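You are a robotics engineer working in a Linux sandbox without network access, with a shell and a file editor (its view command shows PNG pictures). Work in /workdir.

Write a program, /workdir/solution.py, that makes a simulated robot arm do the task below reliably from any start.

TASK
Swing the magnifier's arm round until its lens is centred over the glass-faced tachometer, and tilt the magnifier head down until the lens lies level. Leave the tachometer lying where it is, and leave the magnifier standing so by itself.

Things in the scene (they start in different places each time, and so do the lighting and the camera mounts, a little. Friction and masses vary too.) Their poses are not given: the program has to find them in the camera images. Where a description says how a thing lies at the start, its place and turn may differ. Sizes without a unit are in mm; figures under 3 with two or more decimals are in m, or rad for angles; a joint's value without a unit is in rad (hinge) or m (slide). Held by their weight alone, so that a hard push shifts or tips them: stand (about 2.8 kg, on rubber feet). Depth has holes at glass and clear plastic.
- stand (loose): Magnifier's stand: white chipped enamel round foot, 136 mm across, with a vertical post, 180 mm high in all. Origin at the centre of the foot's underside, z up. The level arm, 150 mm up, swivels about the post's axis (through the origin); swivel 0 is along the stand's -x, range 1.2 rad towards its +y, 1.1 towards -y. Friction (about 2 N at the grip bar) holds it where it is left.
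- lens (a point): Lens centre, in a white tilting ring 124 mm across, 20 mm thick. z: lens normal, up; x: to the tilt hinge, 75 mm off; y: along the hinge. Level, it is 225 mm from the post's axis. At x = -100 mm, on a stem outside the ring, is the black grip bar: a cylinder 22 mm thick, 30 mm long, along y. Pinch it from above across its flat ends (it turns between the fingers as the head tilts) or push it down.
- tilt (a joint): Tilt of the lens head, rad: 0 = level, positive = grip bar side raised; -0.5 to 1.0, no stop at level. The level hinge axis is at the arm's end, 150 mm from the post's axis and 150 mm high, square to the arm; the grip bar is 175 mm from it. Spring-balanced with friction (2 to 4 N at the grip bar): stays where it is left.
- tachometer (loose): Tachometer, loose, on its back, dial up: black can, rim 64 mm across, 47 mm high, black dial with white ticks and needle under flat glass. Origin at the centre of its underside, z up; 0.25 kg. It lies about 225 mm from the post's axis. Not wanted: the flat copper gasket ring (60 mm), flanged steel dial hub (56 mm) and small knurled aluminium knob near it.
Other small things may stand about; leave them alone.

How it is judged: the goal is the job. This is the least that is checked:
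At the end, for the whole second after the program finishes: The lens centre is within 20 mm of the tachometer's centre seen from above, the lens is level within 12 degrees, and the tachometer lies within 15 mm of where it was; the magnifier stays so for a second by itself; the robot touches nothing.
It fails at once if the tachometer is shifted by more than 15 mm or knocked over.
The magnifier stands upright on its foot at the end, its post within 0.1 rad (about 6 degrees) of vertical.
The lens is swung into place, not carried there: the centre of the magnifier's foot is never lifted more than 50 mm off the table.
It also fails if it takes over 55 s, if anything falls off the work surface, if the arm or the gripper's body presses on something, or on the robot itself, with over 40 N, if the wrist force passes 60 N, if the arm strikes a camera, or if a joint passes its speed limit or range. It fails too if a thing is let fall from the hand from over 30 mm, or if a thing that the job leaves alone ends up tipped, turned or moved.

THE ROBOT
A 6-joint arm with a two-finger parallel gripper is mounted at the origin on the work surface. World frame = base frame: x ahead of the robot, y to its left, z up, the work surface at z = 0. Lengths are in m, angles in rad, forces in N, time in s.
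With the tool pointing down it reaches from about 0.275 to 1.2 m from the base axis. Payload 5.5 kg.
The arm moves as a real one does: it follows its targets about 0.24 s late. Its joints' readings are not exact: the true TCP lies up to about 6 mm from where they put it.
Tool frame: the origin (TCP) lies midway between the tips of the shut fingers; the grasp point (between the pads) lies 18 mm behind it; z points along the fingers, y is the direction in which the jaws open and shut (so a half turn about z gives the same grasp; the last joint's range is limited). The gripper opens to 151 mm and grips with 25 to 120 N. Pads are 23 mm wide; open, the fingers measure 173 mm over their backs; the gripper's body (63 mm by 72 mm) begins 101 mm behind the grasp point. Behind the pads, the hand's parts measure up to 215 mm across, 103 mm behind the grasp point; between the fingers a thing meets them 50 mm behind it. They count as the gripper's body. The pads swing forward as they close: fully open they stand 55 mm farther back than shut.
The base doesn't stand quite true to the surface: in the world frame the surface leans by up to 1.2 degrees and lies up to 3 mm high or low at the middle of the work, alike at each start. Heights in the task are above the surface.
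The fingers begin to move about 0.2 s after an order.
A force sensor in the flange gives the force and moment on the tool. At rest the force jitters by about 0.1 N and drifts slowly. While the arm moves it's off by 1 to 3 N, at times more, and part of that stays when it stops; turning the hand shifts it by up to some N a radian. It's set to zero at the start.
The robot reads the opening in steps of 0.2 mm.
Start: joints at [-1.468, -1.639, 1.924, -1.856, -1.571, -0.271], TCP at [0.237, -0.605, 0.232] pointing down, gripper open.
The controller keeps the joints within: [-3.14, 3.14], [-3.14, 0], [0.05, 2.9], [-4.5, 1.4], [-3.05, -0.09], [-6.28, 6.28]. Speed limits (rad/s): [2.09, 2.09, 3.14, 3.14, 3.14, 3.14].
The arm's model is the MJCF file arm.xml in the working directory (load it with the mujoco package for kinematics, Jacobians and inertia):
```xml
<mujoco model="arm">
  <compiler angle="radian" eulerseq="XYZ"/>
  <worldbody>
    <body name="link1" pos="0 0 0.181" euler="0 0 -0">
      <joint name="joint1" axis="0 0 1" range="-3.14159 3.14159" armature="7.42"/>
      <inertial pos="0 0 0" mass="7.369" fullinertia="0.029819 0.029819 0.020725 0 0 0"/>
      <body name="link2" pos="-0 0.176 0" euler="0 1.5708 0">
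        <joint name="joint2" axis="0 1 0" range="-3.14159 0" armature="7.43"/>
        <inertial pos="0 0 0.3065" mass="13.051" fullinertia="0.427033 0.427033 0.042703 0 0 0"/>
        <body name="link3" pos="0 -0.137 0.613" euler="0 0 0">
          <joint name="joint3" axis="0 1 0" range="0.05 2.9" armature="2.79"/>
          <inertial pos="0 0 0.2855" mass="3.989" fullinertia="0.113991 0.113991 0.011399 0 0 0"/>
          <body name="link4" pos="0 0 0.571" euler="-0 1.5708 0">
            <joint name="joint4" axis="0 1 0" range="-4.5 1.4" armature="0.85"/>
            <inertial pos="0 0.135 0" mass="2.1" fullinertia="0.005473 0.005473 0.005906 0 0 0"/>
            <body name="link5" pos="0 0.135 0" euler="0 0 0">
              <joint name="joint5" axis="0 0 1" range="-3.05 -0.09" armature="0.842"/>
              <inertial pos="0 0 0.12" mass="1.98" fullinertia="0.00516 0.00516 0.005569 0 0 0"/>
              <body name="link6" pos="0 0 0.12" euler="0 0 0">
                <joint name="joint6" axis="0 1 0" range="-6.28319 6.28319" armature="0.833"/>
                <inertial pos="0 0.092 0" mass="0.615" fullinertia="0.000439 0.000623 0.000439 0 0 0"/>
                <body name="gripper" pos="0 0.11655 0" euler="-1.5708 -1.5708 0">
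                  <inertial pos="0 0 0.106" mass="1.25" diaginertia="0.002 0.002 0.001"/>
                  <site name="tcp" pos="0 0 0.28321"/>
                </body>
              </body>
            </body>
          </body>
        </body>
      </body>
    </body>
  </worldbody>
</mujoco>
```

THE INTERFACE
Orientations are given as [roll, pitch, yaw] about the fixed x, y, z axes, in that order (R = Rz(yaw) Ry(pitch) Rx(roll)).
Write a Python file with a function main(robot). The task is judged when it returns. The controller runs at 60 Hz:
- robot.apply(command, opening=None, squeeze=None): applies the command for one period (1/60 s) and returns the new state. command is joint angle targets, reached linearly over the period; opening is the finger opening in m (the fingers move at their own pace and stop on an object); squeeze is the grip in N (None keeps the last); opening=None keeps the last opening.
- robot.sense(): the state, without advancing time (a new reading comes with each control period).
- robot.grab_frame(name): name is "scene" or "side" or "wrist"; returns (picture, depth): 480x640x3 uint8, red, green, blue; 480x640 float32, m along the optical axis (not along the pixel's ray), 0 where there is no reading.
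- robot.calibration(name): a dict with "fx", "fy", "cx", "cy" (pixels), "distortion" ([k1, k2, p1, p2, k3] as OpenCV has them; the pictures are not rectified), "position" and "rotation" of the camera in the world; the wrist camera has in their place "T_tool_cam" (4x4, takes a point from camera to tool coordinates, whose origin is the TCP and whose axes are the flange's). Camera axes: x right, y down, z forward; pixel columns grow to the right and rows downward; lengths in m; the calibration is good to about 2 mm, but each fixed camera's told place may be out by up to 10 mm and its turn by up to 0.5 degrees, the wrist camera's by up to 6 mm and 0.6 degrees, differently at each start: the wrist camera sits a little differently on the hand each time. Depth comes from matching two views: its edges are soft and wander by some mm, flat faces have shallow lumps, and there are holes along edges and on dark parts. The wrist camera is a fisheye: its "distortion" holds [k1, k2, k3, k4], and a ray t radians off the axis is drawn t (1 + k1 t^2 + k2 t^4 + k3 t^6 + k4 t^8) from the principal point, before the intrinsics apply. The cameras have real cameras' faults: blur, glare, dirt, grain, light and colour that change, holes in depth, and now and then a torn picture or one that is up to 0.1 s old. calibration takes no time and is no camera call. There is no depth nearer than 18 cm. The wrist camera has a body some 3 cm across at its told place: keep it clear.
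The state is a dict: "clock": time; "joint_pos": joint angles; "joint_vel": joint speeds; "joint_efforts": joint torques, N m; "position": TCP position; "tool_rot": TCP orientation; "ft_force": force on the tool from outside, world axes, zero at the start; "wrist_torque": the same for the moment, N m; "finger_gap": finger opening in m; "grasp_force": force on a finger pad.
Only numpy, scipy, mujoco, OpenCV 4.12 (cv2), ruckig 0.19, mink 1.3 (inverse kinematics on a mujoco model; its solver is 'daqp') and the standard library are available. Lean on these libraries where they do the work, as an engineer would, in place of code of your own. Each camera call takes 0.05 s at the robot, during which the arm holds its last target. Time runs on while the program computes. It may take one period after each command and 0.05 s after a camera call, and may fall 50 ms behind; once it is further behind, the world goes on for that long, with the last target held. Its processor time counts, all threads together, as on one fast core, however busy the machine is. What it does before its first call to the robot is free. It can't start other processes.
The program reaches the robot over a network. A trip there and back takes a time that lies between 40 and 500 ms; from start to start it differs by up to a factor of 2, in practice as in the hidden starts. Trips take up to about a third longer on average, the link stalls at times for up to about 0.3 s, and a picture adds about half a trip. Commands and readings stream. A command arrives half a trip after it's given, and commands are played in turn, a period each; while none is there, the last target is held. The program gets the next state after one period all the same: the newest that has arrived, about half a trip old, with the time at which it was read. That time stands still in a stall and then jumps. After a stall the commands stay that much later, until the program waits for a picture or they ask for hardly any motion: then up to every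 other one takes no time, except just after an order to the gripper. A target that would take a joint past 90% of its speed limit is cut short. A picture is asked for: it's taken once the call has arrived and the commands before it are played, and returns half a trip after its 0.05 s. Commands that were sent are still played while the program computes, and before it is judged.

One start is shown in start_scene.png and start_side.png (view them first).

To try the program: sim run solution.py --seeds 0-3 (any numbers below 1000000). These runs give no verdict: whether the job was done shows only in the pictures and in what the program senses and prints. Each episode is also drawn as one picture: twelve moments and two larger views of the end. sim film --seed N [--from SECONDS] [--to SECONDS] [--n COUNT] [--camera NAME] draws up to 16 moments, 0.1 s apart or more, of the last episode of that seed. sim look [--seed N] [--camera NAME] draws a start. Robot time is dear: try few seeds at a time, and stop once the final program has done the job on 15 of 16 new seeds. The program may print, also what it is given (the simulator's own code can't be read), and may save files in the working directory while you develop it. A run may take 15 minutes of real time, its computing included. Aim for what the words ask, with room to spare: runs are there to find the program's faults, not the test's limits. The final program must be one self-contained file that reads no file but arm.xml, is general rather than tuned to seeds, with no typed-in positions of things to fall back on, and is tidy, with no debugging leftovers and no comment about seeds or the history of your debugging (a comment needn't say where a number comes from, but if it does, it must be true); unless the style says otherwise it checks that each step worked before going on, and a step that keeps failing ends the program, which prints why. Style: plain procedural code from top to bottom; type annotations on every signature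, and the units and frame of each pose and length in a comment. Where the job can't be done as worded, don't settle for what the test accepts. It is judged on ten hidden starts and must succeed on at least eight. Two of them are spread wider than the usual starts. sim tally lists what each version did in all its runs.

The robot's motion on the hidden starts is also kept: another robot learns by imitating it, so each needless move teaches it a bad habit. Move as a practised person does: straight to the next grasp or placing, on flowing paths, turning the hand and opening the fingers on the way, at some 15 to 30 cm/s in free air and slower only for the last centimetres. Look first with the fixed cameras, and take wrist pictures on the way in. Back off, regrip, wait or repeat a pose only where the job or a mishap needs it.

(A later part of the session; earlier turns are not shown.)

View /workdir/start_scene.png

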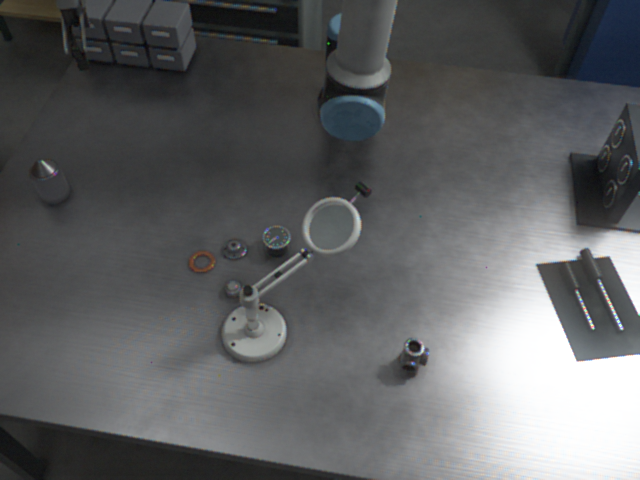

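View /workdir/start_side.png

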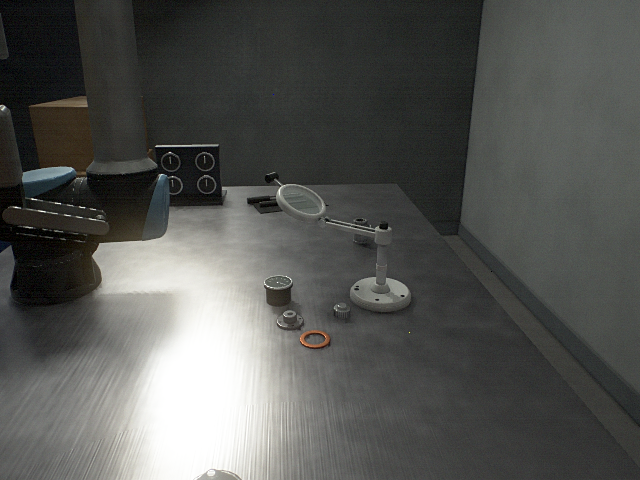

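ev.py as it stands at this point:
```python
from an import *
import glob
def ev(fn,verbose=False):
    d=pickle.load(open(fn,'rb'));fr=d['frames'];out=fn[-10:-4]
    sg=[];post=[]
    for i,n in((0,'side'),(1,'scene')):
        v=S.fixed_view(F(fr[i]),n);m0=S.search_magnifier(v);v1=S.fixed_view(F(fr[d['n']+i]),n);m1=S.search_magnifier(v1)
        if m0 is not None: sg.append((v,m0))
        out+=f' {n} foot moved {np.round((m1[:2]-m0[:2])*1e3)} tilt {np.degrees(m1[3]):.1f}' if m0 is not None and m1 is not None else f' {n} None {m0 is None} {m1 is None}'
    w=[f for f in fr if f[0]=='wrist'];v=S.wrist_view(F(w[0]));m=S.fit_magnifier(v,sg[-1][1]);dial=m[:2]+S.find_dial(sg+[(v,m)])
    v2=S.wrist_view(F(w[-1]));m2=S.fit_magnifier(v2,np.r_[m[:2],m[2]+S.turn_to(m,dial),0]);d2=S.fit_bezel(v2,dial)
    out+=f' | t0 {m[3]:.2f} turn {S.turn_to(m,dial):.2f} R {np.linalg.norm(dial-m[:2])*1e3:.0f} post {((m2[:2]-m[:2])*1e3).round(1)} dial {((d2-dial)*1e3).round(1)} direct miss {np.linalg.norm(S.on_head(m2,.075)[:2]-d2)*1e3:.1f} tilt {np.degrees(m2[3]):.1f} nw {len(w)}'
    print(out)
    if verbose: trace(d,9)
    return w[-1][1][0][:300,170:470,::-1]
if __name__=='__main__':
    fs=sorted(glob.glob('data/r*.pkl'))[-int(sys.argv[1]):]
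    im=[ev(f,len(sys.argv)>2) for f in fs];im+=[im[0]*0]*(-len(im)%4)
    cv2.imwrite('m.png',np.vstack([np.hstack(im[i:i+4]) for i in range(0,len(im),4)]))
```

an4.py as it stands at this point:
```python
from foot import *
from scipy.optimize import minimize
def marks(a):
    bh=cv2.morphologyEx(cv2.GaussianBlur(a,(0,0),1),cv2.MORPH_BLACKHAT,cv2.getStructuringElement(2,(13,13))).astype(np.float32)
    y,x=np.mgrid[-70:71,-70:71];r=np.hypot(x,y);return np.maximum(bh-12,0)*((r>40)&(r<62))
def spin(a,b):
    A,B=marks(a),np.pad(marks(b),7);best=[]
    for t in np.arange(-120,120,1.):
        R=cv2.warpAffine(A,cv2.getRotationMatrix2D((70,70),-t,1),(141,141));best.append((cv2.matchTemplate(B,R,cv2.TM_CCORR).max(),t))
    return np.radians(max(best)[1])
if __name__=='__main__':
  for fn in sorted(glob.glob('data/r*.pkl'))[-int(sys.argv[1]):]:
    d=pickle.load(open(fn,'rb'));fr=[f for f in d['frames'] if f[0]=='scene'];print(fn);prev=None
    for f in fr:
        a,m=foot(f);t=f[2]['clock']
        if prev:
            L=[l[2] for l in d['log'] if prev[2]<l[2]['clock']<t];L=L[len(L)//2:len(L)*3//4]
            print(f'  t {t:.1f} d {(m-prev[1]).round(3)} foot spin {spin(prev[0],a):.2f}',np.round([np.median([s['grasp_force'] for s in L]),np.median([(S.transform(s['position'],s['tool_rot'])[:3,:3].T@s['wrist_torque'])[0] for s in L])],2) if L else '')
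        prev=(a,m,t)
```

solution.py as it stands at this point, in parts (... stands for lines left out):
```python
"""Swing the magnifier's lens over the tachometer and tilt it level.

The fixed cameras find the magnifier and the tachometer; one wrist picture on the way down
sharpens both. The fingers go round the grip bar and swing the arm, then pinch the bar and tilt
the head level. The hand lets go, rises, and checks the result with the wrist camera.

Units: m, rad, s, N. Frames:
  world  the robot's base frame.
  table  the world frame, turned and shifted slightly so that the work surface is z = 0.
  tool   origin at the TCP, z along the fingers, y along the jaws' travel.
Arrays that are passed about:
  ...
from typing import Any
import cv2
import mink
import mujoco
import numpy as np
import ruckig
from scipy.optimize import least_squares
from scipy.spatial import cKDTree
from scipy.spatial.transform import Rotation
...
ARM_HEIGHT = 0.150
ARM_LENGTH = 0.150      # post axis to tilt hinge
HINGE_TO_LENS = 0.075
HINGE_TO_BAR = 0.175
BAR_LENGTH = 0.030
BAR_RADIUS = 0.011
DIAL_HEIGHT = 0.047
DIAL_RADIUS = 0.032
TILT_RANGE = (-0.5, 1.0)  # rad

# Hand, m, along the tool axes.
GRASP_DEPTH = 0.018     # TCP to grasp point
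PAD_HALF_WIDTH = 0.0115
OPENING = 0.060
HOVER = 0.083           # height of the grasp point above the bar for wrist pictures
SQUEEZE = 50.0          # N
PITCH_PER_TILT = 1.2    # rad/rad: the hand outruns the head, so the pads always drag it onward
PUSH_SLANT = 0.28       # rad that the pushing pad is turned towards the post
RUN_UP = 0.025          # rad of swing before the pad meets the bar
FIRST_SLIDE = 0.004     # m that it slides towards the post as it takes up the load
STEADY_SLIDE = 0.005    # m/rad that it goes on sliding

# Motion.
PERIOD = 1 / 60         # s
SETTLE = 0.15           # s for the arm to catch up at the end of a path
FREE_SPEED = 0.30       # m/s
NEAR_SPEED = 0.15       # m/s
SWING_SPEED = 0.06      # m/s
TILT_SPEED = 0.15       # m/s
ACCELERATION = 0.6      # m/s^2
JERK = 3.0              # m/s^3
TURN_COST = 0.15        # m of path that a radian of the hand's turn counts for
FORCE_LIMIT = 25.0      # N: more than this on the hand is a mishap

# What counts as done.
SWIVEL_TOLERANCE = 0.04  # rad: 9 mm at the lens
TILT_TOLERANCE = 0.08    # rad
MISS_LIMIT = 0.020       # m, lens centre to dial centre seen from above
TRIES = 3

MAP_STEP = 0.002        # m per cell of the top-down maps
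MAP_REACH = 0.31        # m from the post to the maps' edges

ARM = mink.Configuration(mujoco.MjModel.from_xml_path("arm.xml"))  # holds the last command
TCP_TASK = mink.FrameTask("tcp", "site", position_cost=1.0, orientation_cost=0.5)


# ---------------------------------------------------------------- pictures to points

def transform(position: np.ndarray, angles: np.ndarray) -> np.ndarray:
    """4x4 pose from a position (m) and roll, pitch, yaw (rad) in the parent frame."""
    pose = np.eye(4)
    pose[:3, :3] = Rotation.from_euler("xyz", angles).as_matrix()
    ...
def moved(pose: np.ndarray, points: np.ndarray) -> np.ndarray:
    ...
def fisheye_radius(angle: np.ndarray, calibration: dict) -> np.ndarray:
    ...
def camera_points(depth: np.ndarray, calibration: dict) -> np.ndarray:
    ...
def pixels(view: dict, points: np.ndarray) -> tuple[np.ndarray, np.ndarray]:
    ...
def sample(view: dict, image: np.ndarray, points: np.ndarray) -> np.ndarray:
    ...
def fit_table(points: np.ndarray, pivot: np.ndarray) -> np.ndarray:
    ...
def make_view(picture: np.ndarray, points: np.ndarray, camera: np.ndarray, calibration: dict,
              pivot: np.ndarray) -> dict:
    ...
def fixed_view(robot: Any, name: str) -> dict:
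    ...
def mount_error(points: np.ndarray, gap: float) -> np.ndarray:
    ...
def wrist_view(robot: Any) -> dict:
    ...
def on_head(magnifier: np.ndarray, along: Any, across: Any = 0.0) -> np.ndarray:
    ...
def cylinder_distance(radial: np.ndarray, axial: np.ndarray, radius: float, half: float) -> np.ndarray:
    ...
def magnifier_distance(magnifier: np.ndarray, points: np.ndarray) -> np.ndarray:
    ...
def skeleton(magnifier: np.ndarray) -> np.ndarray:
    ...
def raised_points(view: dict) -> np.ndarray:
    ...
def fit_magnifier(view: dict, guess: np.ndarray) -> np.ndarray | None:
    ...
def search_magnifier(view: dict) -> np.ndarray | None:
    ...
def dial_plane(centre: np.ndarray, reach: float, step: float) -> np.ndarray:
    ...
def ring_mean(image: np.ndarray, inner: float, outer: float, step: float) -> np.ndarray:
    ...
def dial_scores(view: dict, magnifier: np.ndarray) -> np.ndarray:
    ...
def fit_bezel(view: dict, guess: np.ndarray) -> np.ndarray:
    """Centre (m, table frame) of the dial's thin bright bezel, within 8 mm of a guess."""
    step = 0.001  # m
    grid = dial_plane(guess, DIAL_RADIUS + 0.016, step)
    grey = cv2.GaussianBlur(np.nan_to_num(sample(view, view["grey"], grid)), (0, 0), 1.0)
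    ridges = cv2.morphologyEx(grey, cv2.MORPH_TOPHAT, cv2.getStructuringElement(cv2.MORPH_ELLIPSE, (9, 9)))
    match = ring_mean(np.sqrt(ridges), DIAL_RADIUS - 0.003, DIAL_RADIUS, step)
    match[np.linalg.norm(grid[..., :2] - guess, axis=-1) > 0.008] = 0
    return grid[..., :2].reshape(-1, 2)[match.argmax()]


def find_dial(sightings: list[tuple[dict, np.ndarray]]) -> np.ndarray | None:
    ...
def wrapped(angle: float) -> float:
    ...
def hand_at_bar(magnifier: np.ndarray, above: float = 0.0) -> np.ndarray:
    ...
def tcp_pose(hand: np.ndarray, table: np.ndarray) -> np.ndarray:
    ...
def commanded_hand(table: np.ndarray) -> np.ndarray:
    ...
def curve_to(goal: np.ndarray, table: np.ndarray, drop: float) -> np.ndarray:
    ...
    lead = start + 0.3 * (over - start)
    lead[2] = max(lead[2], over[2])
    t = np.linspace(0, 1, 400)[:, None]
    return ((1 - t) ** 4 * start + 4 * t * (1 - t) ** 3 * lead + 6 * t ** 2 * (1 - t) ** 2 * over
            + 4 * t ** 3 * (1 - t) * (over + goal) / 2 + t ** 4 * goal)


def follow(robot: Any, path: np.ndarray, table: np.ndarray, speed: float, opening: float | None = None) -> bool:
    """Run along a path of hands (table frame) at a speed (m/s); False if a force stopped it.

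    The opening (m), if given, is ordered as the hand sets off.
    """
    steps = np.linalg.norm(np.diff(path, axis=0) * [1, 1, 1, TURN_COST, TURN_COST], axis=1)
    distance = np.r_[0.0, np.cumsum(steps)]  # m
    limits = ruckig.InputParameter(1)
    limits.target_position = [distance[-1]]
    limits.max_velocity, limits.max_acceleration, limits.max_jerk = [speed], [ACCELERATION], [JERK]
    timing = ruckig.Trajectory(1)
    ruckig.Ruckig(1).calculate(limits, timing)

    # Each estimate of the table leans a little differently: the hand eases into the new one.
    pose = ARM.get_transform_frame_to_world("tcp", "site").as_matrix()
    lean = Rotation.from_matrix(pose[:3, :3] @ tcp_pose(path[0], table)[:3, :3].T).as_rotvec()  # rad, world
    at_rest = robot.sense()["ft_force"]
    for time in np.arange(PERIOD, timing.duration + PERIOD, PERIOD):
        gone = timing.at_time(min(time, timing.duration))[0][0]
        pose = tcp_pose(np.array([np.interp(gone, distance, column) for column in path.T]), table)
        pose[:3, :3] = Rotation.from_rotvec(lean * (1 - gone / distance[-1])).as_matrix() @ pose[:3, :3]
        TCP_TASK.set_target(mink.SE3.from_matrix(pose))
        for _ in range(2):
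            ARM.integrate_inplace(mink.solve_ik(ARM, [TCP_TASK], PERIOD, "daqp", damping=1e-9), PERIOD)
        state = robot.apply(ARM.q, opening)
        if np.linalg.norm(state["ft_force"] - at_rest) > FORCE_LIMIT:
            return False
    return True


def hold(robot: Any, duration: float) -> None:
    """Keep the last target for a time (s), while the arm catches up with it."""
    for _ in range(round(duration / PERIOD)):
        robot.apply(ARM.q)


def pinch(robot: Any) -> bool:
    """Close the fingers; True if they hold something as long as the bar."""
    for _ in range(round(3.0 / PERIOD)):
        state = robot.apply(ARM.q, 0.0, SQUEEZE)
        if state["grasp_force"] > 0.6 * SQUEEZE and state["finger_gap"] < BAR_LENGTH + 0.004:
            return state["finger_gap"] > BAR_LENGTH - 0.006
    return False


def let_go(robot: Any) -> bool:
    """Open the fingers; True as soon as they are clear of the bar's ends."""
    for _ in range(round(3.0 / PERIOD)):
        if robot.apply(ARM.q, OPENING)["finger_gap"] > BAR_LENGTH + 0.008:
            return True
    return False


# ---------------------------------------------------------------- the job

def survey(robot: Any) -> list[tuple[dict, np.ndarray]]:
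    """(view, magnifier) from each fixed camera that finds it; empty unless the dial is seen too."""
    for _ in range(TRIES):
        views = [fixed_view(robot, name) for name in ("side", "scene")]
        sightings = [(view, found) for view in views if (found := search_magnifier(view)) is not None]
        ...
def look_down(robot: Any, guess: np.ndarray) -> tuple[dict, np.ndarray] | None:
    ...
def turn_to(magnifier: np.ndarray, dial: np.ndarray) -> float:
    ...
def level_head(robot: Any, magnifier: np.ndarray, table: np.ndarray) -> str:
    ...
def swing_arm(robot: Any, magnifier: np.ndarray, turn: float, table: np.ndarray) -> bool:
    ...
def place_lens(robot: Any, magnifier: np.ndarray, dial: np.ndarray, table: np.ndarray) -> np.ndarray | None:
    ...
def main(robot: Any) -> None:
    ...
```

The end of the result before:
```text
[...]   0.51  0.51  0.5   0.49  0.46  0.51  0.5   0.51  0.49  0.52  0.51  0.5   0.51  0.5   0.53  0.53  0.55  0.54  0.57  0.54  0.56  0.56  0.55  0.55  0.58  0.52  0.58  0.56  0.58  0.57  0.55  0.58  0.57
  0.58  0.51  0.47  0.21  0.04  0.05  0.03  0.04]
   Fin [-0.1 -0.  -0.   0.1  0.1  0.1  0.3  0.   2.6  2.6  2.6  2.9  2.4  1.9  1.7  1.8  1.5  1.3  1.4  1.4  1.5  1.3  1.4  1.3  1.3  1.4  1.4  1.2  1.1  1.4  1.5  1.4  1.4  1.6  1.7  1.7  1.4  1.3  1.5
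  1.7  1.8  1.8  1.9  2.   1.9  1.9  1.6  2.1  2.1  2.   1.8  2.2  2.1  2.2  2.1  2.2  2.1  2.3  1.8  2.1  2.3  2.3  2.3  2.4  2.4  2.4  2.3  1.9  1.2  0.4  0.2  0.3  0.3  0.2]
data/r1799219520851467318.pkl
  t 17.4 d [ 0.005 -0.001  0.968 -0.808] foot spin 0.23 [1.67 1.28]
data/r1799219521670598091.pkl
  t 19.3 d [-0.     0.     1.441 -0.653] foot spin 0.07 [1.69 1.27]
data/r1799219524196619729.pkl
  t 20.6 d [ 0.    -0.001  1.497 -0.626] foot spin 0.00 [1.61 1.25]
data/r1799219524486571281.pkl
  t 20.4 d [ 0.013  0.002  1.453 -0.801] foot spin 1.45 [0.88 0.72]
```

```bash
cd /workdir; python - <<'E'
s=open('solution.py').read()
# constants
a=s.index("# Hand, m, along");b=s.index("MAP_STEP =")
s=s[:a]+'''# Hand, m, along the tool axes.
GRASP_DEPTH = 0.018     # TCP to grasp point
PAD_HALF_WIDTH = 0.0115
SENSOR_LEVER = 0.38     # wrist moment per side force on the pads, as measured
OPENING = 0.060
HOVER = 0.083           # height of the grasp point above the bar for wrist pictures

# Tilting the head.
SQUEEZE = 50.0          # N
PITCH_PER_TILT = 1.2    # rad/rad: the hand outruns the head, so the pads always drag it onward

# Swinging the arm with one pad.
PUSH_SLANT = 0.28       # rad that the pad is turned towards the post
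RUN_UP = 0.025          # rad of the swing's path before the pad meets the bar
FIRST_SLIDE = 0.004     # m that the pad slides towards the post as it takes up the load
STEADY_SLIDE = 0.005    # m/rad that it goes on sliding while the foot holds
HOLDING_FORCE = 2.7     # N towards the post: a slipping foot gives way below this

# Motion.
PERIOD = 1 / 60         # s
SETTLE = 0.15           # s for the arm to catch up at the end of a path
FREE_SPEED = 0.30       # m/s
NEAR_SPEED = 0.18       # m/s
TILT_SPEED = 0.15       # m/s
SWING_SPEED = 0.07      # m/s: the swivel stiffens with speed, until the foot turns instead
ACCELERATION = 0.6      # m/s^2
JERK = 3.0              # m/s^3
TURN_COST = 0.15        # m of path that a radian of the hand's turn counts for
FORCE_LIMIT = 30.0      # N: more than this on the hand is a mishap

# What counts as done.
SWIVEL_TOLERANCE = 0.045  # rad: 10 mm at the lens
TILT_TOLERANCE = 0.08     # rad
MISS_LIMIT = 0.020        # m, lens centre to dial centre seen from above
TRIES = 3

'''+s[b:]
s=s.replace("within 8 mm of a guess","within 10 mm of a guess").replace("axis=-1) > 0.008] = 0","axis=-1) > 0.010] = 0")
a=s.index("def follow(");b=s.index("def hold(")
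s=s[:a]+'''def timed(path: np.ndarray, speed: float) -> np.ndarray:
    """One hand (table frame) per control period along a path, from rest to rest at a speed (m/s)."""
    steps = np.linalg.norm(np.diff(path, axis=0) * [1, 1, 1, TURN_COST, TURN_COST], axis=1)
    distance = np.r_[0.0, np.cumsum(steps)]  # m
    limits = ruckig.InputParameter(1)
    limits.target_position = [distance[-1]]
    limits.max_velocity, limits.max_acceleration, limits.max_jerk = [speed], [ACCELERATION], [JERK]
    timing = ruckig.Trajectory(1)
    ruckig.Ruckig(1).calculate(limits, timing)
    times = np.linspace(0.0, timing.duration, int(timing.duration / PERIOD) + 2)  # s
    gone = [timing.at_time(time)[0][0] for time in times]
    return np.stack([np.interp(gone, distance, column) for column in path.T], axis=1)


def command(robot: Any, pose: np.ndarray, opening: float | None = None) -> dict:
    """Send the TCP to a nearby pose (4x4, m, world frame) for one period; the opening is in m."""
    TCP_TASK.set_target(mink.SE3.from_matrix(pose))
    for _ in range(2):
        ARM.integrate_inplace(mink.solve_ik(ARM, [TCP_TASK], PERIOD, "daqp", damping=1e-9), PERIOD)
    return robot.apply(ARM.q, opening)


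def follow(robot: Any, path: np.ndarray, table: np.ndarray, speed: float, opening: float | None = None) -> bool:
    """Run along a path of hands (table frame) at a speed (m/s); False if a force stopped it.

    The opening (m), if given, is ordered as the hand sets off.
    """
    hands = timed(path, speed)
    # Each estimate of the table leans a little differently: the hand eases into the new one.
    pose = ARM.get_transform_frame_to_world("tcp", "site").as_matrix()
    lean = Rotation.from_matrix(pose[:3, :3] @ tcp_pose(path[0], table)[:3, :3].T).as_rotvec()  # rad, world
    at_rest = robot.sense()["ft_force"]
    for hand, share in zip(hands, np.linspace(1.0, 0.0, len(hands))):
        pose = tcp_pose(hand, table)
        pose[:3, :3] = Rotation.from_rotvec(share * lean).as_matrix() @ pose[:3, :3]
        if np.linalg.norm(command(robot, pose, opening)["ft_force"] - at_rest) > FORCE_LIMIT:
            return False
    return True


'''+s[b:]
a=s.index("# ---------------------------------------------------------------- the job")
s=s[:a]+'''def pad_force(state: dict) -> np.ndarray:
    """Force (N, tool x and y) on the pads, from the wrist's moment, which is steadier than its force."""
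    moment = Rotation.from_euler("xyz", state["tool_rot"]).inv().apply(state["wrist_torque"])
    return np.array([moment[1], -moment[0]]) / SENSOR_LEVER


# ---------------------------------------------------------------- the job

def survey(robot: Any) -> list[tuple[dict, np.ndarray]]:
    """(view, magnifier in the table frame) from each fixed camera that finds it."""
    for _ in range(TRIES):
        views = [fixed_view(robot, name) for name in ("side", "scene")]
        sightings = [(view, found) for view in views if (found := search_magnifier(view)) is not None]
        if sightings:
            return sightings
    return []


def look_down(robot: Any, guess: np.ndarray) -> tuple[dict, np.ndarray] | None:
    """Wrist view and the magnifier (table frame) fitted in it near a guess, or None."""
    hold(robot, SETTLE)
    for _ in range(TRIES):
        view = wrist_view(robot)
        magnifier = fit_magnifier(view, guess)
        if magnifier is not None:
            return view, magnifier
    return None


def turn_to(magnifier: np.ndarray, dial: np.ndarray) -> float:
    """Swivel (rad) that points the magnifier's arm at the dial (m, table frame)."""
    x, y = dial - magnifier[:2]
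    return wrapped(np.arctan2(y, x) - magnifier[2])


def level_head(robot: Any, magnifier: np.ndarray, table: np.ndarray) -> str:
    """From above: pinch the bar, tilt the head level and let go. Returns what went wrong, or "".

    The hand turns with the head and a little ahead of it, so that the pads' friction helps the
    hinge round. With an upright hand it would resist, and the foot would tip instead.
    """
    stages = np.linspace(magnifier, magnifier * [1, 1, 1, 0], 200)
    path = hand_at_bar(stages)
    path[:, 3] = PITCH_PER_TILT * stages[:, 3]
    if not follow(robot, curve_to(path[0], table, 0.05), table, NEAR_SPEED):
        return "the hand met something on its way down to the bar"
    mishap = ""
    if not pinch(robot):
        mishap = "the bar is not between the fingers"
    elif not follow(robot, path, table, TILT_SPEED):
        mishap = "the head resisted the tilt"
    hold(robot, SETTLE)
    return mishap if let_go(robot) else "the fingers do not open"


def swing_arm(robot: Any, magnifier: np.ndarray, turn: float, table: np.ndarray) -> str:
    """With open fingers round the bar, push the head by `turn` (rad). Returns what went wrong, or "".

    The swivel is nearly as stiff as the foot's hold on the table, and the overhanging head weakens
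    that hold. So the pushing pad is slanted and slides gently towards the post: this leans the
    stand back onto its whole foot with a few N, and nothing can bind. Should the foot slip all the
    same, the sliding stops, so as not to drag the stand away.
    """
    side = np.sign(turn)
    turned = np.linspace(-RUN_UP, abs(turn), 600)[:, None]  # rad; the pad meets the bar at 0
    stages = magnifier + side * turned * [0.0, 0.0, 1.0, 0.0]
    contact = on_head(stages, HINGE_TO_BAR + BAR_RADIUS, -side * BAR_LENGTH / 2)  # m, table frame
    start = commanded_hand(table)
    yaw = np.unwrap(np.r_[start[4], stages[:, 2] + side * PUSH_SLANT - np.pi])[1:]  # rad, table frame
    inward = np.c_[np.cos(yaw), np.sin(yaw), np.zeros_like(yaw)]
    onward = side * np.cross(inward, [0.0, 0.0, 1.0])
    position = contact - FIRST_SLIDE * np.exp(-turned / RUN_UP) * inward + OPENING / 2 * onward
    hands = timed(np.vstack([start, np.c_[position, np.zeros_like(yaw), yaw]]), SWING_SPEED)

    from_post = -np.array([np.cos(PUSH_SLANT), side * np.sin(PUSH_SLANT)])  # tool x and y
    at_rest = robot.sense()
    slide = 0.0  # m along tool x
    for hand, yaw_step in zip(hands[1:], np.abs(np.diff(hands[:, 4]))):
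        pose = tcp_pose(hand, table)
        pose[:3, 3] += slide * pose[:3, 0]
        state = command(robot, pose)
        if np.linalg.norm(state["ft_force"] - at_rest["ft_force"]) > FORCE_LIMIT:
            return "the arm resisted the swing"
        if (pad_force(state) - pad_force(at_rest)) @ from_post > HOLDING_FORCE:
            slide += STEADY_SLIDE * yaw_step
    return ""


def place_lens(robot: Any, magnifier: np.ndarray, dial: np.ndarray, table: np.ndarray) -> tuple[np.ndarray, str]:
    """From above the bar: level the head and swing it over the dial (m, table frame), as needed.

    Returns the magnifier (table frame) as it should now stand, and what went wrong, or "".
    """
    magnifier = magnifier.copy()
    mishap = ""
    if abs(magnifier[3]) > TILT_TOLERANCE:
        mishap = level_head(robot, magnifier, table)
        magnifier[3] = commanded_hand(table)[3] / PITCH_PER_TILT
    elif not follow(robot, curve_to(hand_at_bar(magnifier), table, 0.05), table, NEAR_SPEED):
        mishap = "the hand met something on its way down to the bar"

    turn = turn_to(magnifier, dial)
    if not mishap and abs(turn) > SWIVEL_TOLERANCE / 2:
        mishap = swing_arm(robot, magnifier, turn, table)
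        magnifier[2] = commanded_hand(table)[4] + np.pi - np.sign(turn) * PUSH_SLANT
    return magnifier, mishap


def rise(robot: Any, magnifier: np.ndarray, table: np.ndarray) -> bool:
    """Lift the open hand off the magnifier (table frame) to above its bar; False if it is caught."""
    here = commanded_hand(table)
    return follow(robot, np.array([here, np.r_[hand_at_bar(magnifier, HOVER)[:4], here[4]]]), table, FREE_SPEED)


def main(robot: Any) -> None:
    """Do the job, or print why it was given up."""
    ARM.update(robot.sense()["joint_pos"])

    sightings = survey(robot)
    if not sightings:
        print("Stopped: the fixed cameras do not find the magnifier.")
        return
    view, magnifier = sightings[-1]

    path = curve_to(hand_at_bar(magnifier, HOVER), view["table"], 0.08)
    if not follow(robot, path, view["table"], FREE_SPEED, OPENING):
        print("Stopped: the hand met something on its way to the magnifier.")
        return

    for _ in range(TRIES):
        sighting = look_down(robot, magnifier)
        if sighting is None:
            print("Stopped: the wrist camera does not find the magnifier.")
            return
        offset = find_dial([*sightings, sighting])
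        if offset is not None:
            break
    else:
        print("Stopped: no camera finds the tachometer.")
        return
    view, magnifier = sighting
    dial = first_dial = magnifier[:2] + offset  # m, table frame

    for _ in range(TRIES):
        magnifier, mishap = place_lens(robot, magnifier, dial, view["table"])
        if mishap:
            print(f"Mishap: {mishap}.")
        if robot.sense()["grasp_force"] > SQUEEZE / 2 or not rise(robot, magnifier, view["table"]):
            print("Stopped: the hand does not come free of the bar.")
            return

        sighting = look_down(robot, magnifier)
        if sighting is None:
            print("Stopped: the wrist camera no longer finds the magnifier.")
            return
        view, magnifier = sighting
        dial = fit_bezel(view, first_dial)
        miss = np.linalg.norm(on_head(magnifier, HINGE_TO_LENS)[:2] - dial)  # m
        print(f"The lens is {1000 * miss:.0f} mm off the dial and {np.degrees(magnifier[3]):.1f} degrees off level.")
        if abs(turn_to(magnifier, dial)) < SWIVEL_TOLERANCE and abs(magnifier[3]) < TILT_TOLERANCE:
            print("Done." if miss < MISS_LIMIT else "Stopped: no swing brings the lens nearer to the dial.")
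            return
    print(f"Stopped: the lens is not in place after {TRIES} tries.")
'''
s=s.replace('''sharpens both. The fingers go round the grip bar and swing the arm, then pinch the bar and tilt
the head level. The hand lets go, rises, and checks the result with the wrist camera.''','''sharpens both. The hand pinches the grip bar and tilts the head level, then opens and pushes the
bar round with one finger. It rises and checks the result with the wrist camera.''')
open('solution.py','w').write(s)
E
cat solution.py tail.py > dev.py; sim run dev.py --seeds 12,16,17,18|grep -v drawn; python ev.py 4 v; python an4.py 4
```

```text
seed 12: ran (20.39 s, 0.27 s of it while the program computed)
  peaks (forces smoothed over 0.04 s; joint_speed as a share of its limit): {'wrist_N': 10.98, 'joint_speed': 0.31}
  printed:
    The lens is 13 mm off the dial and -0.1 degrees off level.
    Done.
    end 18.8333
    data/r1799219661683168700.pkl
seed 16: ran (19.22 s, 0.23 s of it while the program computed)
  peaks (forces smoothed over 0.04 s; joint_speed as a share of its limit): {'wrist_N': 10.48, 'joint_speed': 0.33}
  printed:
    The lens is 9 mm off the dial and -0.1 degrees off level.
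    Done.
    end 17.675
    data/r1799219660960089489.pkl
seed 17: ran (15.22 s, 0.31 s of it while the program computed)
  peaks (forces smoothed over 0.04 s; joint_speed as a share of its limit): {'wrist_N': 9.49, 'joint_speed': 0.28}
  printed:
    The lens is 8 mm off the dial and 0.4 degrees off level.
    Done.
    end 13.5917
    data/r1799219658031969483.pkl
seed 18: ran (19.84 s, 0.28 s of it while the program computed)
  peaks (forces smoothed over 0.04 s; joint_speed as a share of its limit): {'wrist_N': 8.74, 'joint_speed': 0.33}
  printed:
    The lens is 7 mm off the dial and 0.4 degrees off level.
    Done.
    end 18.2917
    data/r1799219661710768849.pkl
4 run
969483 side foot moved [-0. -0.] tilt -1.3 scene foot moved [ 2. -0.] tilt -1.7 | t0 0.61 turn 0.57 R 232 post [-0.2 -2.1] dial [ 0. -2.] direct miss 7.5 tilt 0.4 nw 2
   T   [-0.03 -0.01  0.   -0.02 -0.01 -0.    0.04  0.65  0.71  0.7   0.71  0.69  0.69  0.74  0.71  0.72  0.74  0.72  0.72  0.74  0.76  0.74  0.73  0.72  0.75  0.72  0.64  0.65  0.58  0.12  0.04  0.09  0.08
  0.08]
   Fin [-0.   0.  -0.1  0.   0.1  0.2  0.1  2.1  4.5  4.5  5.   4.7  4.9  4.5  4.6  4.9  4.9  4.5  5.   4.9  4.8  4.7  4.6  4.5  4.5  4.6  4.2  3.9  2.2  0.1 -0.1 -0.1 -0.  -0. ]
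089489 side foot moved [ 8. -1.] tilt -0.6 scene foot moved [8. 0.] tilt -1.1 | t0 0.64 turn 1.35 R 228 post [ 5.9 -3.8] dial [ 1. -5.] direct miss 9.4 tilt -0.1 nw 2
   T   [0.03 0.04 0.06 0.09 0.07 0.12 0.11 0.66 0.62 0.64 0.64 0.64 0.63 0.6  0.6  0.58 0.61 0.63 0.63 0.62 0.65 0.63 0.66 0.62 0.63 0.65 0.64 0.63 0.61 0.67 0.65 0.65 0.63 0.62 0.64 0.66 0.64 0.65 0.65
 0.64 0.64 0.63 0.63 0.64 0.64 0.67 0.64 0.62 0.64 0.64 0.65 0.64 0.6  0.54 0.55 0.47 0.11 0.1  0.14 0.12]
   Fin [ 0.  -0.1 -0.1 -0.1 -0.1  0.1 -0.1  2.7  2.6  2.8  2.3  1.6  0.9  0.6  0.3  0.4  0.3  0.4  0.4  0.6  0.7  0.8  0.9  1.   0.9  0.8  0.8  0.8  0.5  0.5  0.9  1.   0.7  0.9  0.8  0.8  1.   0.8  0.8
  0.8  0.7  0.8  0.8  0.8  0.8  0.9  0.8  0.9  0.9  0.8  0.8  0.8  0.5  0.4  0.1 -0.2 -0.6 -0.6 -0.6 -0.6]
168700 side foot moved [4. 5.] tilt 0.6 scene foot moved [4. 8.] tilt -1.4 | t0 0.77 turn 1.50 R 227 post [5.7 1. ] dial [ 0. -6.] direct miss 12.6 tilt -0.1 nw 2
   T   [ 0.03  0.04  0.03 -0.02 -0.    0.02  0.03  0.63  0.51  0.51  0.53  0.52  0.53  0.49  0.45  0.44  0.46  0.44  0.43  0.44  0.44  0.44  0.44  0.43  0.44  0.44  0.43  0.37  0.44  0.45  0.45  0.47  0.43
  0.47  0.46  0.43  0.45  0.44  0.41  0.47  0.47  0.44  0.47  0.46  0.45  0.47  0.46  0.45  0.48  0.46  0.45  0.45  0.47  0.45  0.43  0.47  0.47  0.47  0.42  0.39  0.42  0.04  0.04  0.04  0.07]
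   Fin [-0.1 -0.1 -0.   0.1  0.   0.3  0.1  2.9  2.7  3.   2.7  2.1  1.7  1.4  1.3  0.8  0.7  0.6  0.7  0.6  0.7  0.6  0.6  0.6  0.6  0.7  0.7  0.6  0.4  0.6  0.7  0.8  0.8  0.6  0.5  0.7  0.8  0.6  0.8
  0.8  0.5  0.8  0.5  0.8  0.7  0.7  0.7  0.6  0.6  0.7  0.7  0.7  0.6  0.6  0.3  0.5  0.7  0.7  0.5  0.3  0.6  0.2  0.3  0.2  0.2]
768849 side foot moved [1. 0.] tilt 0.5 scene foot moved [-1.  1.] tilt -0.4 | t0 0.73 turn 1.41 R 223 post [ 1.2 -5.1] dial [ 3. -5.] direct miss 6.7 tilt 0.4 nw 2
   T   [-0.    0.01 -0.   -0.   -0.    0.01  0.03  0.59  0.71  0.74  0.71  0.72  0.72  0.72  0.73  0.7   0.72  0.68  0.76  0.7   0.7   0.77  0.7   0.73  0.74  0.72  0.69  0.74  0.75  0.72  0.7   0.77  0.73
  0.7   0.7   0.72  0.74  0.72  0.69  0.72  0.7   0.73  0.7   0.67  0.73  0.72  0.7   0.69  0.7   0.71  0.7   0.67  0.71  0.7   0.64  0.62  0.57  0.49 -0.04 -0.03  0.   -0.01]
   Fin [ 0.  -0.   0.   0.   0.1  0.3  0.1  2.5  4.7  4.9  5.1  5.1  4.9  4.9  4.7  4.5  4.5  4.5  4.5  4.4  4.3  4.3  4.4  4.4  4.4  4.6  4.3  4.6  4.2  4.5  4.5  4.4  4.6  4.6  4.6  4.8  5.   5.   4.8
  5.1  4.9  5.1  5.1  5.   4.8  5.3  5.1  5.   4.8  5.3  5.1  5.   5.   5.2  4.9  5.   4.5  2.2  0.   0.   0.1  0.1]
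data/r1799219658031969483.pkl
  t 13.9 d [ 0.002 -0.     0.55  -0.617] foot spin 0.00 [1.68 0.53]
data/r1799219660960089489.pkl
  t 17.9 d [ 0.008  0.     1.294 -0.663] foot spin 1.31 [0.85 0.8 ]
data/r1799219661683168700.pkl
  t 19.1 d [ 0.004  0.008  1.484 -0.815] foot spin 1.48 [0.69 0.57]
data/r1799219661710768849.pkl
  t 18.5 d [-0.001  0.001  1.423 -0.745] foot spin 0.00 [1.7  1.31]
```

```bash
cd /workdir; cat > tail2.py <<'E'

def place_lens(robot,m,dial,table):
    h0=commanded_hand(table)
    def at(h,name):
        follow(robot,np.array([commanded_hand(table),h]),table,.3);hold(robot,.6);v=wrist_view(robot)
        d=fit_bezel(v,dial);dw=moved(v['table'],np.r_[d,DIAL_HEIGHT]);print(name,np.round(h,2),'table',np.round((d-dial)*1e3,1),'world',np.round((dw-moved(table,np.r_[dial,DIAL_HEIGHT]))*1e3,1),'normal',np.round(v['table'][:2,2],4))
    e=hand_at_bar(m+[0,0,turn_to(m,dial),0]);e[2]=h0[2];e[4]=h0[4]+turn_to(m,dial)
    mid=np.r_[dial-[.08,0],h0[2],0,0]
    for y in(-.8,0,.8): at(mid+[0,0,0,0,y],'yaw')
    at(mid+[0,.15,0,0,0],'y+');at(mid+[0,-.15,0,0,0],'y-');at(mid+[0,-.15,-.11,0,0],'low')
    raise SystemExit
E
cat solution.py tail2.py > dev.py; sim run dev.py --seeds 17,18|grep -v drawn
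```

```text
seed 17: stopped at 16.95 s: the program stopped with an error, or used up its computing time (16.95 s, 0.19 s of it while the program computed)
  peaks (forces smoothed over 0.04 s; joint_speed as a share of its limit): {'wrist_N': 1.42, 'joint_speed': 0.48}
  printed:
    yaw [ 0.49 -0.05  0.33  0.   -0.8 ] table [ 1. -3.] world [ 0.7 -3.7  1.6] normal [-0.0056 -0.0011]
    yaw [ 0.49 -0.05  0.33  0.    0.  ] table [ 1. -3.] world [ 1.1 -4.1  1.7] normal [-0.0071  0.0002]
    yaw [ 0.49 -0.05  0.33  0.    0.8 ] table [ 1. -4.] world [ 1.8 -5.   1.9] normal [-0.0097  0.    ]
    y+ [0.49 0.1  0.33 0.   0.  ] table [-1. -3.] world [-0.6 -3.5  2.5] normal [-0.0081 -0.0019]
    y- [ 0.49 -0.2   0.33  0.    0.  ] table [ 1. -3.] world [ 0.9 -4.4  0.5] normal [-0.0063  0.0015]
    low [ 0.49 -0.2   0.22  0.    0.  ] table [ 2. -3.] world [ 1.2 -4.3  0.7] normal [-0.0063  0.0017]
seed 18: stopped at 17.28 s: the program stopped with an error, or used up its computing time (17.28 s, 0.18 s of it while the program computed)
  peaks (forces smoothed over 0.04 s; joint_speed as a share of its limit): {'wrist_N': 2.02, 'joint_speed': 0.49}
  printed:
    yaw [ 0.41 -0.14  0.34  0.   -0.8 ] table [ 2. -5.] world [ 1.2 -6.2  3.7] normal [-0.0073 -0.0033]
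    yaw [ 0.41 -0.14  0.34  0.    0.  ] table [ 1. -6.] world [-0.2 -7.3  3.5] normal [-0.006 -0.003]
    yaw [ 0.41 -0.14  0.34  0.    0.8 ] table [ 2. -7.] world [ 0.6 -8.6  3.5] normal [-0.0051 -0.0018]
    y+ [0.41 0.01 0.34 0.   0.  ] table [ 1. -5.] world [ 0.1 -5.9  3.8] normal [-0.007  -0.0045]
    y- [ 0.41 -0.29  0.34  0.    0.  ] table [ 2. -6.] world [ 0.5 -7.7  2.8] normal [-0.0049 -0.0017]
    low [ 0.41 -0.29  0.23  0.    0.  ] table [ 2. -5.] world [-0.1 -6.8  3.2] normal [-0.0047 -0.0017]
2 run
```

```bash
cd /workdir; python - <<'E'
s=open('solution.py').read()
a=s.index("def hold(");b=s.index("def pinch(")
s=s[:a]+'''def arrive(robot: Any, within: float) -> None:
    """Keep the last target until the lagging TCP is `within` (m) of it, for 1.5 s at most."""
    target = ARM.get_transform_frame_to_world("tcp", "site").translation()  # m, world frame
    for _ in range(round(1.5 / PERIOD)):
        if np.linalg.norm(robot.apply(ARM.q)["position"] - target) < within:
            return


'''+s[b:]
s=s.replace('''    hold(robot, SETTLE)
    for _ in range(TRIES):''','''    arrive(robot, 0.0015)  # a picture can be older than the joint readings that come with it
    for _ in range(TRIES):''').replace("    hold(robot, SETTLE)\n","    arrive(robot, 0.005)\n")
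s=s.replace("SETTLE = 0.15           # s for the arm to catch up at the end of a path\n","")
s=s.replace('''    position = contact - FIRST''','''    position = contact - FIRST''')
s=s.replace('''            slide += STEADY_SLIDE * yaw_step
''','''            slide += STEADY_SLIDE * yaw_step
    arrive(robot, 0.005)
''')
open('solution.py','w').write(s)
E
cat solution.py tail.py > dev.py; sim run dev.py --seeds 12,16,19,20|grep -v drawn; python ev.py 4 v; python an4.py 4
```

```text
seed 12: ran (20.93 s, 0.28 s of it while the program computed)
  peaks (forces smoothed over 0.04 s; joint_speed as a share of its limit): {'wrist_N': 13.29, 'joint_speed': 0.31}
  printed:
    The lens is 11 mm off the dial and 0.2 degrees off level.
    Done.
    end 19.375
    data/r1799219771052481672.pkl
seed 16: ran (19.77 s, 0.29 s of it while the program computed)
  peaks (forces smoothed over 0.04 s; joint_speed as a share of its limit): {'wrist_N': 12.05, 'joint_speed': 0.33}
  printed:
    The lens is 9 mm off the dial and 0.0 degrees off level.
    Done.
    end 18.2333
    data/r1799219770937231020.pkl
seed 19: ran (16.28 s, 0.2 s of it while the program computed)
  peaks (forces smoothed over 0.04 s; joint_speed as a share of its limit): {'wrist_N': 9.67, 'joint_speed': 0.34}
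  printed:
    The lens is 2 mm off the dial and -0.6 degrees off level.
    Done.
    end 14.575
    data/r1799219768614928624.pkl
seed 20: ran (15.96 s, 0.28 s of it while the program computed)
  peaks (forces smoothed over 0.04 s; joint_speed as a share of its limit): {'wrist_N': 7.7, 'joint_speed': 0.31}
  printed:
    The lens is 2 mm off the dial and -0.3 degrees off level.
    Done.
    end 14.375
    data/r1799219768704656469.pkl
4 run
928624 side foot moved [-2. -1.] tilt -2.6 scene foot moved [-1.  1.] tilt -1.1 | t0 0.72 turn 0.48 R 226 post [-0.1 -1.6] dial [0. 0.] direct miss 1.6 tilt -0.6 nw 2
   T   [-0.   -0.01  0.   -0.02 -0.01  0.01  0.02  0.62  0.69  0.7   0.7   0.7   0.71  0.71  0.71  0.68  0.71  0.69  0.66  0.74  0.69  0.72  0.73  0.69  0.63  0.63  0.6   0.41 -0.02 -0.01  0.    0.01  0.  ]
   Fin [ 0.   0.  -0.   0.   0.   0.3  0.1  2.4  4.5  4.6  4.9  4.5  4.8  4.6  4.8  4.4  4.7  4.3  4.2  4.5  4.2  4.7  4.5  4.6  4.1  3.7  3.1  0.5  0.   0.1 -0.   0.   0.1]
656469 side foot moved [-1.  0.] tilt -0.7 scene foot moved [2. 0.] tilt -2.0 | t0 0.65 turn 0.64 R 227 post [-1.  -0.6] dial [0. 0.] direct miss 2.3 tilt -0.3 nw 2
   T   [-0.04 -0.02 -0.03 -0.04 -0.04 -0.03 -0.01  0.7   0.66  0.66  0.69  0.71  0.68  0.64  0.69  0.7   0.64  0.69  0.66  0.68  0.66  0.69  0.68  0.67  0.67  0.67  0.67  0.66  0.6   0.58  0.58  0.43 -0.1
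 -0.1  -0.08 -0.07 -0.07 -0.07]
   Fin [-0.1 -0.1 -0.1 -0.1 -0.   0.2  0.   4.5  4.5  4.5  4.8  4.6  4.8  4.4  4.5  4.5  4.3  4.5  4.2  4.2  4.2  4.   4.4  4.4  4.4  4.4  4.4  4.5  4.   4.1  3.8  1.7  0.1  0.1  0.1  0.1  0.1  0.1]
231020 side foot moved [10. -1.] tilt 0.0 scene foot moved [7. 1.] tilt 0.7 | t0 0.64 turn 1.35 R 229 post [ 6.4 -3.9] dial [ 2. -4.] direct miss 9.1 tilt 0.0 nw 2
   T   [0.04 0.06 0.07 0.07 0.07 0.09 0.12 0.63 0.65 0.65 0.65 0.65 0.62 0.59 0.58 0.6  0.61 0.63 0.62 0.64 0.63 0.66 0.62 0.64 0.63 0.63 0.63 0.58 0.65 0.65 0.64 0.64 0.64 0.64 0.63 0.63 0.65 0.65 0.66
 0.66 0.62 0.66 0.64 0.67 0.64 0.66 0.65 0.66 0.61 0.62 0.65 0.63 0.62 0.56 0.55 0.58 0.32 0.09 0.11 0.13 0.14 0.13 0.12]
   Fin [-0.  -0.1 -0.1 -0.1 -0.1  0.1  0.   2.5  2.6  2.8  2.3  1.6  0.9  0.6  0.4  0.3  0.2  0.3  0.4  0.5  0.6  0.8  0.9  0.8  0.8  0.7  0.7  0.5  0.4  0.7  0.9  0.9  0.8  0.9  0.7  0.8  1.   0.7  0.9
  0.7  0.7  0.8  0.8  0.7  0.8  0.9  0.9  0.6  0.6  0.6  0.6  0.6  0.6  0.4  0.   0.  -0.4 -0.6 -0.6 -0.6 -0.7 -0.6 -0.6]
481672 side foot moved [3. 5.] tilt 0.4 scene foot moved [7. 3.] tilt -1.0 | t0 0.77 turn 1.50 R 228 post [7.3 0.2] dial [ 1. -4.] direct miss 11.2 tilt 0.2 nw 2
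   T   [0.03 0.04 0.02 0.01 0.01 0.01 0.02 0.55 0.5  0.54 0.52 0.54 0.53 0.45 0.47 0.44 0.45 0.4  0.43 0.43 0.43 0.45 0.44 0.43 0.45 0.41 0.37 0.45 0.47 0.44 0.46 0.42 0.47 0.45 0.44 0.45 0.46 0.42 0.49
 0.47 0.45 0.48 0.42 0.46 0.48 0.47 0.47 0.5  0.48 0.45 0.46 0.49 0.48 0.5  0.48 0.47 0.48 0.5  0.41 0.42 0.45 0.23 0.04 0.06 0.04 0.06 0.07 0.04]
   Fin [-0.1 -0.  -0.  -0.   0.   0.3  0.1  2.9  2.7  2.9  2.6  2.   1.5  1.4  1.2  0.7  0.6  0.6  0.6  0.6  0.5  0.6  0.5  0.5  0.6  0.7  0.6  0.5  0.4  0.4  0.8  0.8  0.8  0.7  0.7  0.7  0.8  0.9  0.8
  0.9  0.8  0.7  0.9  0.8  0.9  0.7  0.9  0.9  0.8  0.9  0.8  0.8  0.6  0.8  0.9  0.9  0.9  0.8  0.7  0.5  0.3  0.5  0.2  0.2  0.3  0.2  0.3  0.3]
data/r1799219768614928624.pkl
  t 14.9 d [-0.001  0.001  0.453 -0.728] foot spin 0.00 [1.7  0.06]
data/r1799219768704656469.pkl
  t 14.6 d [ 0.002  0.     0.625 -0.691] foot spin 0.00 [1.68 0.38]
data/r1799219770937231020.pkl
  t 18.4 d [ 0.007  0.001  1.304 -0.631] foot spin 1.33 [0.84 0.79]
data/r1799219771052481672.pkl
  t 19.6 d [ 0.007  0.003  1.497 -0.808] foot spin 1.47 [0.68 0.58]
```

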